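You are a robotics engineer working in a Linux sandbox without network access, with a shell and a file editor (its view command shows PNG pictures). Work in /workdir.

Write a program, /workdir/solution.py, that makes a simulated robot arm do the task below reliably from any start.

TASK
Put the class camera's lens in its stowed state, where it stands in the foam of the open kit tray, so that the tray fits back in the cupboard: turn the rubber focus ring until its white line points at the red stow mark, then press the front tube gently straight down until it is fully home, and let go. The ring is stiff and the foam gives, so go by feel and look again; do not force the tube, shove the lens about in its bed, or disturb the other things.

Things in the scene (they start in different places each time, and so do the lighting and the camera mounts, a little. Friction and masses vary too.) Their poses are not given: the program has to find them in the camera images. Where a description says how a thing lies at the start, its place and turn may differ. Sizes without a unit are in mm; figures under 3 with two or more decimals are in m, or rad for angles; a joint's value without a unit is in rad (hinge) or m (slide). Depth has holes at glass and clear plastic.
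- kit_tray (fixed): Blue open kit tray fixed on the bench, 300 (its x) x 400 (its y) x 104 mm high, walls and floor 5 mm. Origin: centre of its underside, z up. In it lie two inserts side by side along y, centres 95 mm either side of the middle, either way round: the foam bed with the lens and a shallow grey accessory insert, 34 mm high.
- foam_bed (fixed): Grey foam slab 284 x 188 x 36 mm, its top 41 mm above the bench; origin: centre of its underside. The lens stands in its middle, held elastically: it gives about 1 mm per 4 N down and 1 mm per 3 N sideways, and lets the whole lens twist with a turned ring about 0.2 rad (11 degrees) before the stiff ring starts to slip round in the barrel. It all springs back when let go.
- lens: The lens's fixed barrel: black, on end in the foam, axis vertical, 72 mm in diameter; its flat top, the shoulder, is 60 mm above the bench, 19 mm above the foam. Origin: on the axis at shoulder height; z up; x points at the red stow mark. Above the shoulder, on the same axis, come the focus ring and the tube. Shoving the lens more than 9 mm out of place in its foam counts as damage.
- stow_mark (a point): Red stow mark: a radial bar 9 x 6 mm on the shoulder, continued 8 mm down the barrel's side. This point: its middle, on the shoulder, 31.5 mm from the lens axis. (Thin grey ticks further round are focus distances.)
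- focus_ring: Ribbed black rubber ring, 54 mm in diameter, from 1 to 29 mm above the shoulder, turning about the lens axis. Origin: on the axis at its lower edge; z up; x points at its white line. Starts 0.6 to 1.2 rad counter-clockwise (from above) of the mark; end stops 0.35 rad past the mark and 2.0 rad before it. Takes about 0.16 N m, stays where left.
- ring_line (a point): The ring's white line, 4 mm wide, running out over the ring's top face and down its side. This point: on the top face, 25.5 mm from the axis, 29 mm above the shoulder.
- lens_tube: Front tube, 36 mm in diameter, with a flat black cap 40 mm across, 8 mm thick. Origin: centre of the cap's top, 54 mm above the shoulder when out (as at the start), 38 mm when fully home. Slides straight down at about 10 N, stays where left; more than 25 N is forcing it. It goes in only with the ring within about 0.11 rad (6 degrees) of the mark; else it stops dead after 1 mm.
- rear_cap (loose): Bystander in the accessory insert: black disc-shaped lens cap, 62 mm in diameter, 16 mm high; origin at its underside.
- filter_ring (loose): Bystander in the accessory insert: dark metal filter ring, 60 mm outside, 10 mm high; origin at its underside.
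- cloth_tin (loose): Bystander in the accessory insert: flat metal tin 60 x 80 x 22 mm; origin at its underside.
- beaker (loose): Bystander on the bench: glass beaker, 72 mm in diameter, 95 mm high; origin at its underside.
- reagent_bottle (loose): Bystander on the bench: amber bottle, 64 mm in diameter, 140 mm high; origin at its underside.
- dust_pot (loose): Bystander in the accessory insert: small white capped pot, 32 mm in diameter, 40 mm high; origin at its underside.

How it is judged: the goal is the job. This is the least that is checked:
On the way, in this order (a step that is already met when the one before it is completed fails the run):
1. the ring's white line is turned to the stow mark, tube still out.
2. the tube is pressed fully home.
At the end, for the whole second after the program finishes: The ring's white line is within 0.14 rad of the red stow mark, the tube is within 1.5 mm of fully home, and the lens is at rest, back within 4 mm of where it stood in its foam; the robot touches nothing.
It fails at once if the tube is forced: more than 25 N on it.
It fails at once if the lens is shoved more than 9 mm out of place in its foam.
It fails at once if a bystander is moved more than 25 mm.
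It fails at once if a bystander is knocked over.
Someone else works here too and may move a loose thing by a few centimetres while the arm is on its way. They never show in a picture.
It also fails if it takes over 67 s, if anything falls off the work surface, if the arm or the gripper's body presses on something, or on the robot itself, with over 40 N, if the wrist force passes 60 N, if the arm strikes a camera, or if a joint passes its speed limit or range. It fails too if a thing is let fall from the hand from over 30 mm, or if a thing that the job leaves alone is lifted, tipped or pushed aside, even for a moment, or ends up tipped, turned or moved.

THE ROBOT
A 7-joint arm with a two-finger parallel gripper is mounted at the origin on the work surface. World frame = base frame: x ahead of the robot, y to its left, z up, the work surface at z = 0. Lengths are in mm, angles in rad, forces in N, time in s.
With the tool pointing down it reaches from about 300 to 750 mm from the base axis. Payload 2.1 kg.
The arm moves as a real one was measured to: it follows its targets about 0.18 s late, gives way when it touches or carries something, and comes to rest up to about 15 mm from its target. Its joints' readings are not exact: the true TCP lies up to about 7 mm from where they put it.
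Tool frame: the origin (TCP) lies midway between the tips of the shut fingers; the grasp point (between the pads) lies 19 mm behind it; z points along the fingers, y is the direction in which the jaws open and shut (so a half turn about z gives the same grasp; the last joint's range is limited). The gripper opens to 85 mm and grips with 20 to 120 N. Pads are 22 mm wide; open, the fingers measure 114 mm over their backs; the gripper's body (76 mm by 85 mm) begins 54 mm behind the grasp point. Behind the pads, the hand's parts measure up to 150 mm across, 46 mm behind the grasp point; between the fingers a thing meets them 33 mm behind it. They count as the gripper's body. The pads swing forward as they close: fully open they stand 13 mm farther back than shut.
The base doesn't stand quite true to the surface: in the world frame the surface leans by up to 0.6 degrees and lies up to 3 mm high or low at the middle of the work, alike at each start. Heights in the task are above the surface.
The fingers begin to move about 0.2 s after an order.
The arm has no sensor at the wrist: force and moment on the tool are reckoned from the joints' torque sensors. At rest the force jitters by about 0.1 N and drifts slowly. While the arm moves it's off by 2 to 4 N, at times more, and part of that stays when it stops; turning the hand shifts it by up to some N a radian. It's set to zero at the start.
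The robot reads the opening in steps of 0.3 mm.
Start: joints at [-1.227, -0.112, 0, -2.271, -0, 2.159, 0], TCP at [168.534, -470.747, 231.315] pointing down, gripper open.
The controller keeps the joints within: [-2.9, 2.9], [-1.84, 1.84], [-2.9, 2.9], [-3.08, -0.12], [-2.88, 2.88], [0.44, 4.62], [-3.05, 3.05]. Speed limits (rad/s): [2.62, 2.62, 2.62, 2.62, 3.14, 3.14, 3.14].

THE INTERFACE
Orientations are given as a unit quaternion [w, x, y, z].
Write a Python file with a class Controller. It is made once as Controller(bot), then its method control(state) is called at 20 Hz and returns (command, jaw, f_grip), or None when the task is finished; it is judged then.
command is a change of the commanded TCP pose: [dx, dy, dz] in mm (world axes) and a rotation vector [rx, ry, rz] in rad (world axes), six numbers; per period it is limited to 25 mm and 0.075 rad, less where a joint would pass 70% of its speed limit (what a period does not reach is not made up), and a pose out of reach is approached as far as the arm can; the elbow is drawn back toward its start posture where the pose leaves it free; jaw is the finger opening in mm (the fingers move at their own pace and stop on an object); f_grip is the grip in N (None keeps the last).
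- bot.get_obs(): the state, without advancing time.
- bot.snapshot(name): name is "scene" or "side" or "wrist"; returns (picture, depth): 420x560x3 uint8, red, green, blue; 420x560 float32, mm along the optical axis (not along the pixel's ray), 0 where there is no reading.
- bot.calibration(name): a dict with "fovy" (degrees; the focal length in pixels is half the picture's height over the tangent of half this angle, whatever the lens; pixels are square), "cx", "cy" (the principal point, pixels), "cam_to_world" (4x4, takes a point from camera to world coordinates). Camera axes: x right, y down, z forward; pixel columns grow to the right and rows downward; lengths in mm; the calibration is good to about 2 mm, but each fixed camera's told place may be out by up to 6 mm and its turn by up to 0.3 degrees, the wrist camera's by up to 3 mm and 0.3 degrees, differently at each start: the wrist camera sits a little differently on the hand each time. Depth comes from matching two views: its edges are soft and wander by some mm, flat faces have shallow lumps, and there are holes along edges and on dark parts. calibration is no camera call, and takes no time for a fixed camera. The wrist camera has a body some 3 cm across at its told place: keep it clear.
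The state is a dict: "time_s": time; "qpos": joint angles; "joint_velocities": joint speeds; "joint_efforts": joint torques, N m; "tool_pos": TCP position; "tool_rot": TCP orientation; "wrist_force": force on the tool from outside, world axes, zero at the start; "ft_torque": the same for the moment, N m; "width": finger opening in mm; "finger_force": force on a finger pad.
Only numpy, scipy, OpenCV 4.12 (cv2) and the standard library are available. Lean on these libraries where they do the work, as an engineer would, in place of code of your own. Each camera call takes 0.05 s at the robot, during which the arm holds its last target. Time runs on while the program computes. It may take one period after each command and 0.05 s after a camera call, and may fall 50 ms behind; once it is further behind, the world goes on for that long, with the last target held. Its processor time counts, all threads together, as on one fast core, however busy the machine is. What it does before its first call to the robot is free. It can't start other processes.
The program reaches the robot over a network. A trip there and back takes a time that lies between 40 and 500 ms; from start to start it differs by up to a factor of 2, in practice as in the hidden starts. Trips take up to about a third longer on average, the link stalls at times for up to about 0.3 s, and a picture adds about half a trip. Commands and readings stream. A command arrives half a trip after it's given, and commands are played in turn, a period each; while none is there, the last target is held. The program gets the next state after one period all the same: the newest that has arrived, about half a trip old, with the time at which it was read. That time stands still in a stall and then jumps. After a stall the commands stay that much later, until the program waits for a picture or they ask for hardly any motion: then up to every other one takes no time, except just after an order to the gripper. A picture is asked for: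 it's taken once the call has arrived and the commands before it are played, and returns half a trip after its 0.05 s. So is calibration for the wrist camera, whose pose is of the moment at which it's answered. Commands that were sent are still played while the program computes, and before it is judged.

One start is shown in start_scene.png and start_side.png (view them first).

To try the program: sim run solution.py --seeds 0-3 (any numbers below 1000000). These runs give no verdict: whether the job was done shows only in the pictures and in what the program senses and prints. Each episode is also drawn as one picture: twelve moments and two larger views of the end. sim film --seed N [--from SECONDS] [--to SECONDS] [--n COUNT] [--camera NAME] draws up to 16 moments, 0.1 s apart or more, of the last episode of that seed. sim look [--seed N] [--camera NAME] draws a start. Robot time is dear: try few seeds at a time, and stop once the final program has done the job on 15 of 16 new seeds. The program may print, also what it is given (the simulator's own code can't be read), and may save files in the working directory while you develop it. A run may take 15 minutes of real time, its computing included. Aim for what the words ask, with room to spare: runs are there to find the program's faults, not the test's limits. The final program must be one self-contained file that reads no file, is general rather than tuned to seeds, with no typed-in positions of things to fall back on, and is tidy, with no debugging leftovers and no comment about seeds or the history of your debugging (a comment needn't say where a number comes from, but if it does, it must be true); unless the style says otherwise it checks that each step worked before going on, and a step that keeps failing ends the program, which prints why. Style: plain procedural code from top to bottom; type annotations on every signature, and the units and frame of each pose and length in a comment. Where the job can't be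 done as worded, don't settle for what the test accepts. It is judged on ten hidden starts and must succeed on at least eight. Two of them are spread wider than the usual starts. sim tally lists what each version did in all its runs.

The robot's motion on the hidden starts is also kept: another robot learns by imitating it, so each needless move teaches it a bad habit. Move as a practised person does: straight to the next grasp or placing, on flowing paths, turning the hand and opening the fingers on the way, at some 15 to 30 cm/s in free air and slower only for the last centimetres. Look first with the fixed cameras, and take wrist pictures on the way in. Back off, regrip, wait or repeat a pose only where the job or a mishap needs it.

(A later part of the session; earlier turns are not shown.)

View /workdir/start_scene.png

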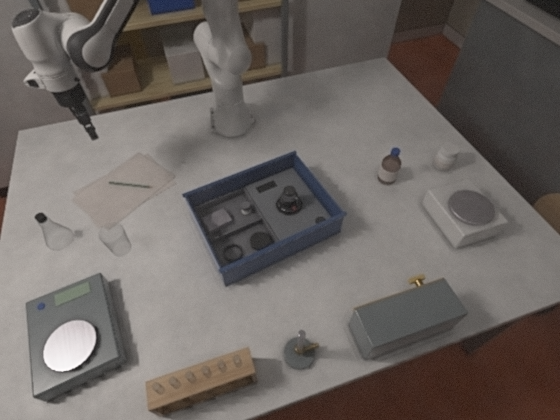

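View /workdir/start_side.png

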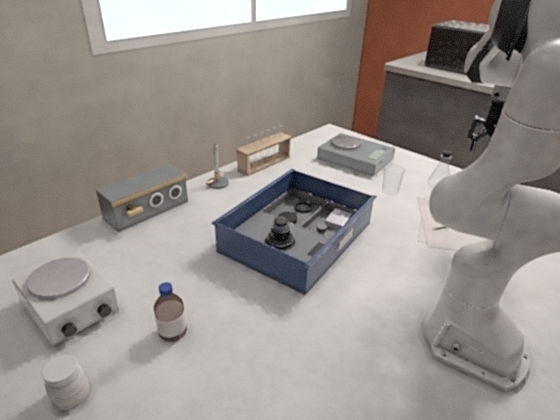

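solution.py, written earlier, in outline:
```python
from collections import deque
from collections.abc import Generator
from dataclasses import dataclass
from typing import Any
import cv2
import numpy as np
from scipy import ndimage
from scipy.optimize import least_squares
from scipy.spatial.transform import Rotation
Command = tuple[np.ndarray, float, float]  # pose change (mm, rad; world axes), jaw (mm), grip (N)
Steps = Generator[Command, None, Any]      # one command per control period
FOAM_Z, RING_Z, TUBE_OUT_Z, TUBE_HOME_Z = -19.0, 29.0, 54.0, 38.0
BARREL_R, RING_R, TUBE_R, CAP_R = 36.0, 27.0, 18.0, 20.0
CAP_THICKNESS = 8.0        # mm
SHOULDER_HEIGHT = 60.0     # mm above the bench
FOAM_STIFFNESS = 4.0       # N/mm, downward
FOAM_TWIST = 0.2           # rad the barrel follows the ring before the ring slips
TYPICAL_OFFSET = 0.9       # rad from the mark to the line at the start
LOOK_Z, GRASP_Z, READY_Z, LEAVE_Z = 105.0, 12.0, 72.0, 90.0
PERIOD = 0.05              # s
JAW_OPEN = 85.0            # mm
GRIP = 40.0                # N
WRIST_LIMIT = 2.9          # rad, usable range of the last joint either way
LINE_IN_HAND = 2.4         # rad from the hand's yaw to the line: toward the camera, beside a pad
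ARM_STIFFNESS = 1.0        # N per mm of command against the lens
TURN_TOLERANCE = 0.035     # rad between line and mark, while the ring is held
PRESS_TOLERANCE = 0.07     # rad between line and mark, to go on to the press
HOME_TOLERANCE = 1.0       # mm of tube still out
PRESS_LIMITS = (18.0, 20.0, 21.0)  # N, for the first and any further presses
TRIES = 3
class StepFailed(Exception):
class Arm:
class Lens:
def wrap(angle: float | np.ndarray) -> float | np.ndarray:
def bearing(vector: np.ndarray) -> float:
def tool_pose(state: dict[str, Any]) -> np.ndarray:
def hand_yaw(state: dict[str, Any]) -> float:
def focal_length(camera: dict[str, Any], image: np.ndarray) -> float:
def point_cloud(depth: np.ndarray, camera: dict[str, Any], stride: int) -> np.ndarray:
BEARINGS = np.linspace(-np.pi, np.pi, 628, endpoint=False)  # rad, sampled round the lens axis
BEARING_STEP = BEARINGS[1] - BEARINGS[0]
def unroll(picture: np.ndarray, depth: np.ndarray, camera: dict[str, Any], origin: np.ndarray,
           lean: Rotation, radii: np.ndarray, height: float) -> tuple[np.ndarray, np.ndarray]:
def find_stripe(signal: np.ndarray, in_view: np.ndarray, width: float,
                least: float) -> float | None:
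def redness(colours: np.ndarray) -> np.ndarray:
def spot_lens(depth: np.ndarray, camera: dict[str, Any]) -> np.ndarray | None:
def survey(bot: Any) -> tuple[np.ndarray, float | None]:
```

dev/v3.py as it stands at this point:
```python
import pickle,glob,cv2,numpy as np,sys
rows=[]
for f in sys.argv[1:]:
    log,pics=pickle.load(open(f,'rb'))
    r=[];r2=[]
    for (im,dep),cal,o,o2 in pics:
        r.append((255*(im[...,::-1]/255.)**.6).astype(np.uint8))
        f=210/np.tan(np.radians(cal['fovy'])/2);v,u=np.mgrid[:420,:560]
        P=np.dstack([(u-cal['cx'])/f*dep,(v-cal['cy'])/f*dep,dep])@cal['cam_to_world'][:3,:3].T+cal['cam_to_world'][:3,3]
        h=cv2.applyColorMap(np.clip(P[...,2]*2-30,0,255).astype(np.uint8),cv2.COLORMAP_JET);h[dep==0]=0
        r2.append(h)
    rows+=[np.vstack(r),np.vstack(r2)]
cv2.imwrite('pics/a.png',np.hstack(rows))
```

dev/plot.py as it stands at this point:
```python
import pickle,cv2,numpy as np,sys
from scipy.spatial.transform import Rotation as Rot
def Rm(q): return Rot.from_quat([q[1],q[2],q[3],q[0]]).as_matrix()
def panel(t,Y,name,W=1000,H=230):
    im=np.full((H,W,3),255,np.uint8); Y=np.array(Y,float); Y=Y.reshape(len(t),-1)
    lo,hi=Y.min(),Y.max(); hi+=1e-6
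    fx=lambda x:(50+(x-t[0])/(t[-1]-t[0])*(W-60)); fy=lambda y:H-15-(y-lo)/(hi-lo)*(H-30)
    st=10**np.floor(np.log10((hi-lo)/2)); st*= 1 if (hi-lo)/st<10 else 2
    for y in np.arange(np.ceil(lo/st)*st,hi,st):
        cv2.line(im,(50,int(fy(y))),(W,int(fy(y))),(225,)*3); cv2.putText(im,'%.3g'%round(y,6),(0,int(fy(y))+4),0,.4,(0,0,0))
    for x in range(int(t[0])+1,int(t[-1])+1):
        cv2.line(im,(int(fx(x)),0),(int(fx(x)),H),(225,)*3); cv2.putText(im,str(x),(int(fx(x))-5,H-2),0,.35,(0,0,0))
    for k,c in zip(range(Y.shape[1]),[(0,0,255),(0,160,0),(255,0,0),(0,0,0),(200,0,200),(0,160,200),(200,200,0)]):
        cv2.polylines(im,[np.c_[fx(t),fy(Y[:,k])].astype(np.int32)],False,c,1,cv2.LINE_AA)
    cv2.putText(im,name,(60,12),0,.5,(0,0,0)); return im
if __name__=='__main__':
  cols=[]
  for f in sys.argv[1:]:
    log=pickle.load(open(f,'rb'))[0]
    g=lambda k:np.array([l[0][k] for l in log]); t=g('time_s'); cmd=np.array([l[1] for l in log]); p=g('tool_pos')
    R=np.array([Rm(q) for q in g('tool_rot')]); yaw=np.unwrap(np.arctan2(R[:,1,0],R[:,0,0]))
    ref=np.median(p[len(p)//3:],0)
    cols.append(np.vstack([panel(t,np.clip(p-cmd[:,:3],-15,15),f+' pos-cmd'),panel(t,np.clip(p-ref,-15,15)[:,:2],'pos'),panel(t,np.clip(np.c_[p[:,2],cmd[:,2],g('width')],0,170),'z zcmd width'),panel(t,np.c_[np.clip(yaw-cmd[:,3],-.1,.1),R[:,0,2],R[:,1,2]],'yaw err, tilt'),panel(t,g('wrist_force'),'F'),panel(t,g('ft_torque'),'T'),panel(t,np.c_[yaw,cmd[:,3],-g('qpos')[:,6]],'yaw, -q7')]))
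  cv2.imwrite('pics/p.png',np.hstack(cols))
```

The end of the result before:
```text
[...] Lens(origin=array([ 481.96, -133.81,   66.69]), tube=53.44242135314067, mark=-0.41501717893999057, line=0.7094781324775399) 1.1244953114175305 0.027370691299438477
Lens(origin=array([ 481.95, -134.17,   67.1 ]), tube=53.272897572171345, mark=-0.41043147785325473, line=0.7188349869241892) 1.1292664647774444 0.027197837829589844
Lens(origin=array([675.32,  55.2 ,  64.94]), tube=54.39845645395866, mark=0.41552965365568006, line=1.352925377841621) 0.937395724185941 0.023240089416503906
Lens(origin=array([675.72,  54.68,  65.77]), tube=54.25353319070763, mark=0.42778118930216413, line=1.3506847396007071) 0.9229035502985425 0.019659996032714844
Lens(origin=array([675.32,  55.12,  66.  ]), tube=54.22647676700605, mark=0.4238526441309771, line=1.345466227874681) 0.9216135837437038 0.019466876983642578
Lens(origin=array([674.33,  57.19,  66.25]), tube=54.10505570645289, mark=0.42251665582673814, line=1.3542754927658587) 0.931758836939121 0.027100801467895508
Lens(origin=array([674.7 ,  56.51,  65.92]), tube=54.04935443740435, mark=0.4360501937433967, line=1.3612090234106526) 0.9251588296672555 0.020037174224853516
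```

```bash
cd /workdir; cat solution.py dev/tail.py > dev/logged.py; sim run dev/logged.py --seeds 0-1; python3 dev/plot.py data/r_*
```

View /workdir/pics/p.png

```text
seed 0: ran (21.39 s)
  peaks (forces smoothed over 0.04 s; joint_speed as a share of its limit): {'wrist_N': 17.63, 'joint_speed': 0.34}
  printed:
    survey [ 485.3 -125.9   67.1] -0.6047905084653271 delay ticks 10
    t=3.6 look org [ 484.4 -135.6   64.7] tube 53.5 mark -0.413 line 0.722 off 1.135 | tcp-org [ -7.2  13.  106.2] yaw -2.04 q7 1.76 w 85.0 cpu 0.02
    t=9.8 look org [ 483.8 -134.6   66.6] tube 51.9 mark -0.614 line -0.55 off 0.064 | tcp-org [-4.5  0.8  9.9] yaw -2.99 q7 2.72 w 51.7 cpu 0.03
    t=11.0 look org [ 483.6 -134.8   66.5] tube 52.0 mark -0.611 line -0.61 off 0.001 | tcp-org [-4.4  1.2 10. ] yaw -3.06 q7 2.79 w 51.7 cpu 0.03
    t=13.2 look org [ 481.1 -133.3   67.4] tube 53.6 mark -0.421 line -0.431 off -0.009 | tcp-org [ 5.1 -4.3 63.7] yaw -3.07 q7 2.80 w 28.9 cpu 0.03
    t=20.0 look org [ 481.3 -133.4   67.6] tube 37.8 mark -0.415 line -0.42 off -0.004 | tcp-org [-0.6  1.8 73.8] yaw -3.07 q7 2.80 w 0.0 cpu 0.03
    Stowed: line -0.004 rad from the mark, tube -0.2 mm from home.
    log 485_-125
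seed 1: ran (22.67 s)
  peaks (forces smoothed over 0.04 s; joint_speed as a share of its limit): {'wrist_N': 14.78, 'joint_speed': 0.26}
  printed:
    survey [678.7  63.8  60.1] 0.4182711782465982 delay ticks 10
    t=4.4 look org [678.4  51.4  63.7] tube 54.3 mark 0.422 line 1.338 off 0.916 | tcp-org [-6.6 12.8 99.1] yaw -1.07 q7 1.27 w 85.0 cpu 0.03
    t=10.9 look org [676.   56.7  66.3] tube 53.5 mark 0.215 line 0.277 off 0.062 | tcp-org [-1.3 -4.9  8.1] yaw -2.16 q7 2.20 w 52.1 cpu 0.03
    t=12.2 look org [676.1  57.   66.2] tube 53.5 mark 0.224 line 0.212 off -0.012 | tcp-org [-1.8 -4.6  8.2] yaw -2.23 q7 2.26 w 52.1 cpu 0.03
    t=14.4 look org [674.1  55.8  65.9] tube 54.3 mark 0.429 line 0.41 off -0.019 | tcp-org [ 4.4 -3.4 67. ] yaw -2.24 q7 2.28 w 23.9 cpu 0.04
    t=21.3 look org [674.3  56.1  67.7] tube 38.4 mark 0.428 line 0.41 off -0.018 | tcp-org [-2.5  1.1 72.9] yaw -2.24 q7 2.31 w 0.0 cpu 0.02
    Stowed: line -0.018 rad from the mark, tube +0.4 mm from home.
    log 678_63
seed 0 drawn, picture: /workdir/pics/film_12_0.png
seed 1 drawn, picture: /workdir/pics/film_12_1.png
2 run
Traceback (most recent call last):
  File "/workdir/dev/plot.py", line 19, in <module>
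    log=pickle.load(open(f,'rb'))[0]
        ~~~~~~~~~~~^^^^^^^^^^^^^^
ModuleNotFoundError: No module named 'program'
```

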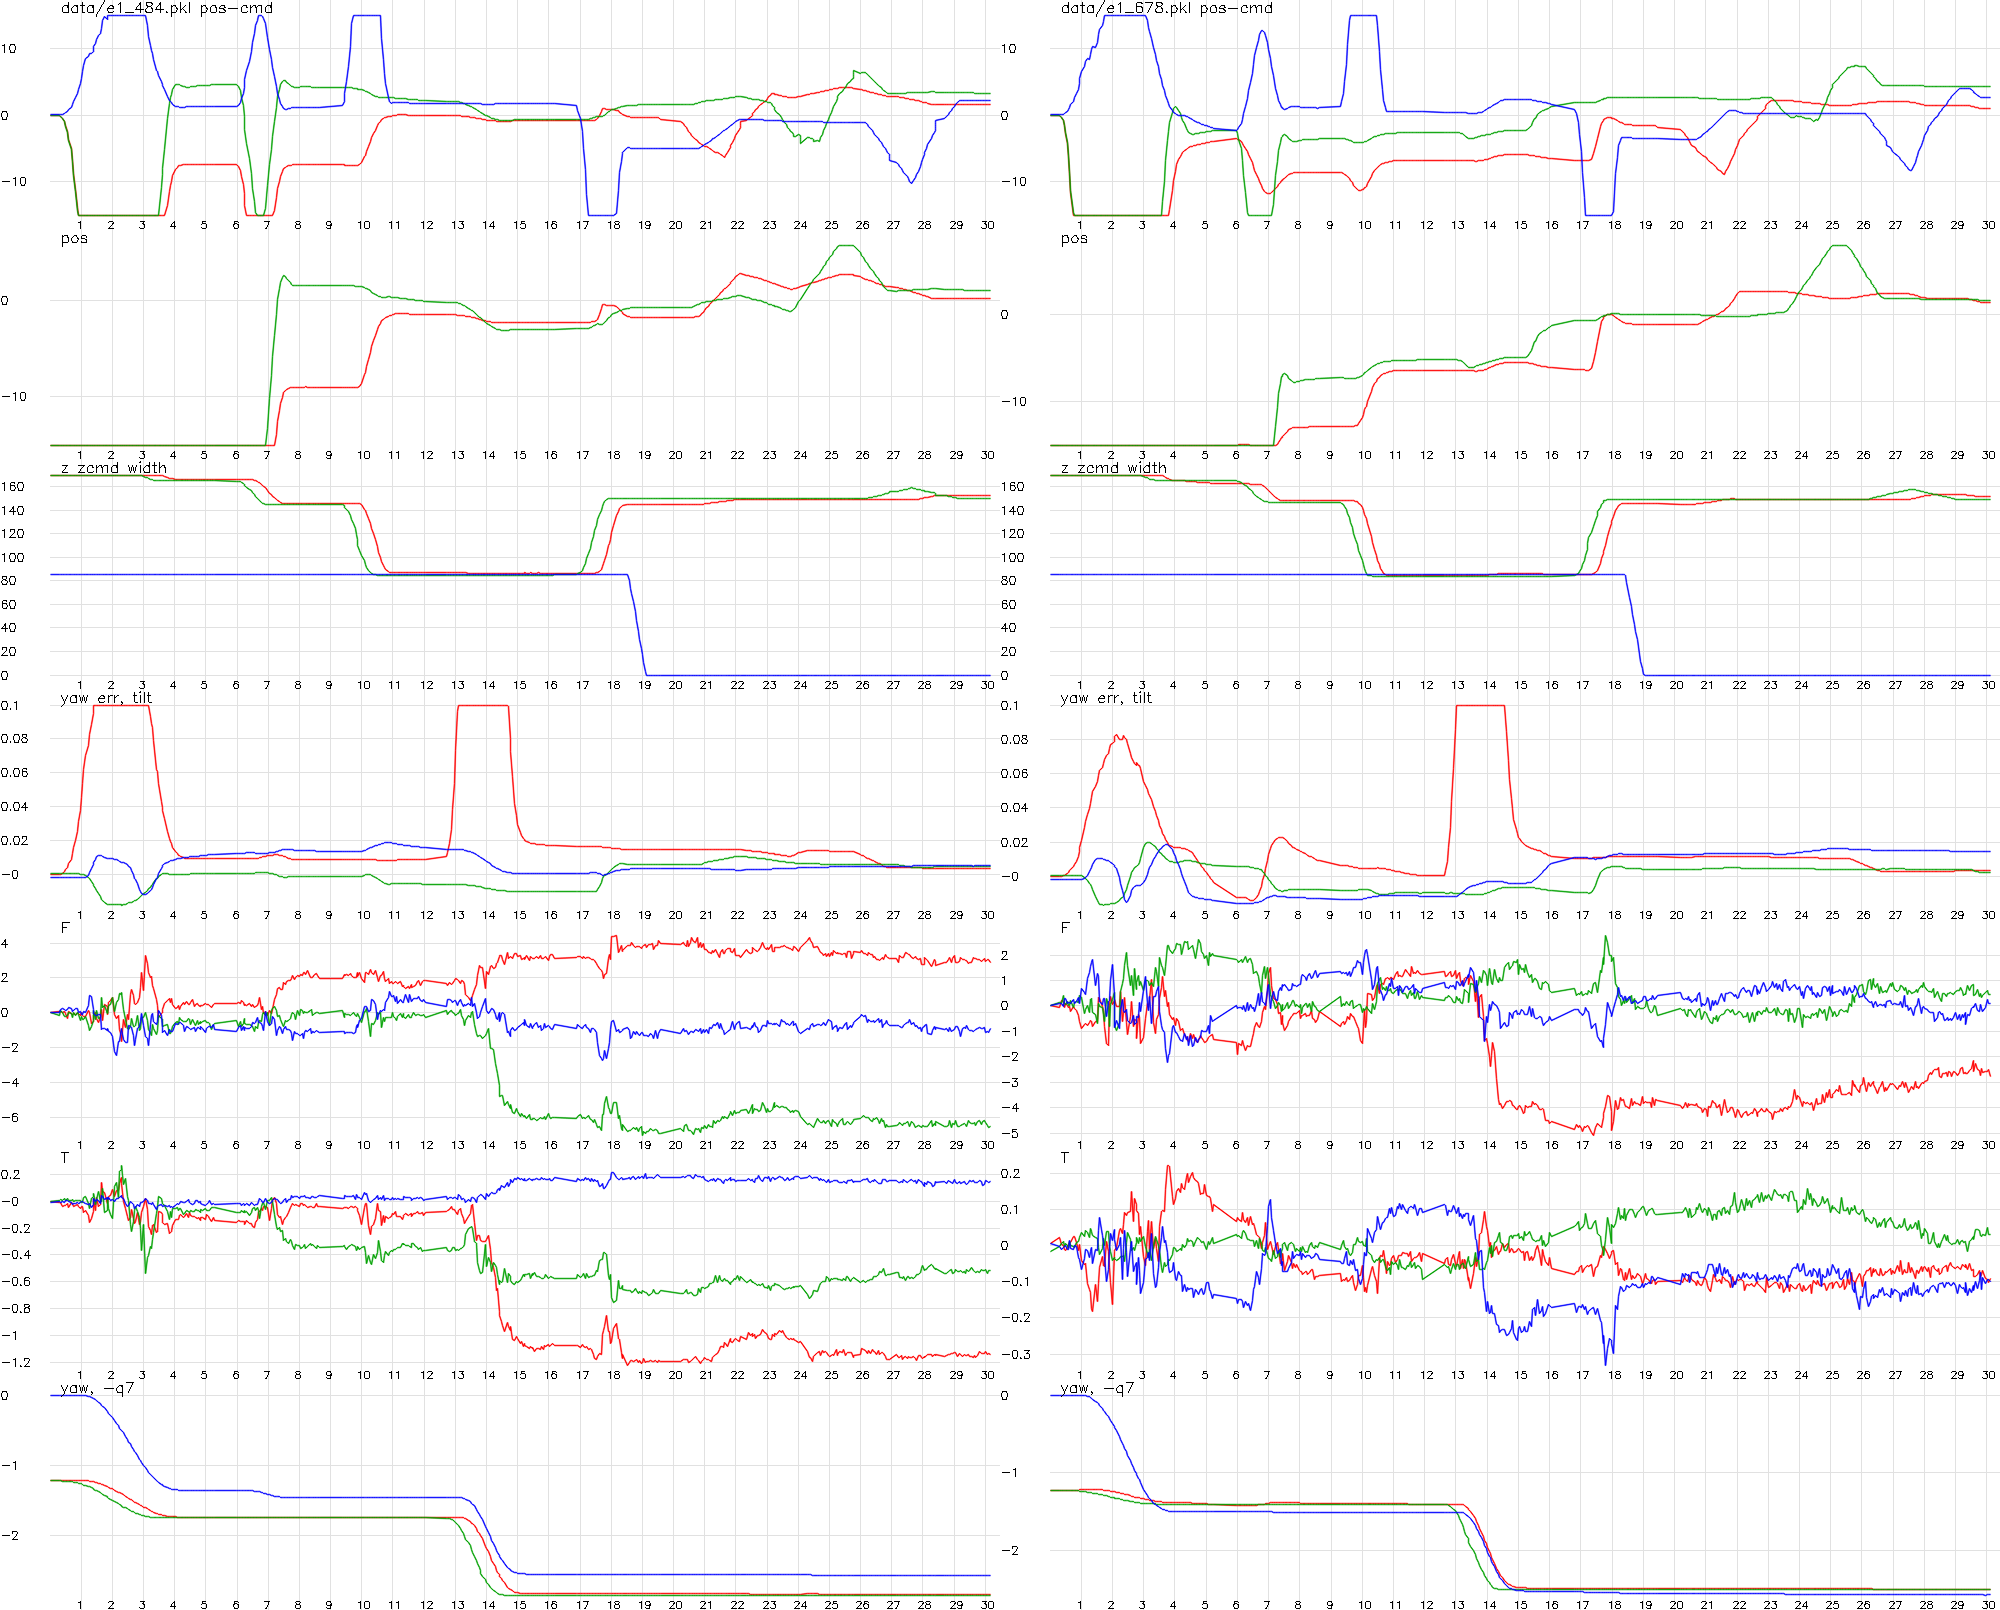

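```bash
cd /workdir; sed -i '1a sys.path.insert(0,"/workdir"); import solution; sys.modules["program"]=solution' dev/plot.py; sed -i 's/np.clip(p-cmd\[:,:3\],-15,15)/np.clip(p-cmd[:,:3],-25,25)/' dev/plot.py; python3 dev/plot.py data/r_*
python3 - <<'E'
import sys;sys.path.insert(0,'dev')
import plot,pickle,glob,cv2,numpy as np
rows=[]
for f in sorted(glob.glob('data/r_*')):
    L,P,F=pickle.load(open(f,'rb'))
    rows.append(np.hstack([p[0][0][100:,50:450,::-1] for p in P]))
cv2.imwrite('pics/a.png',np.vstack(rows))
E
```

View /workdir/pics/p.png

View /workdir/pics/a.png

View /workdir/pics/film_12_0.png

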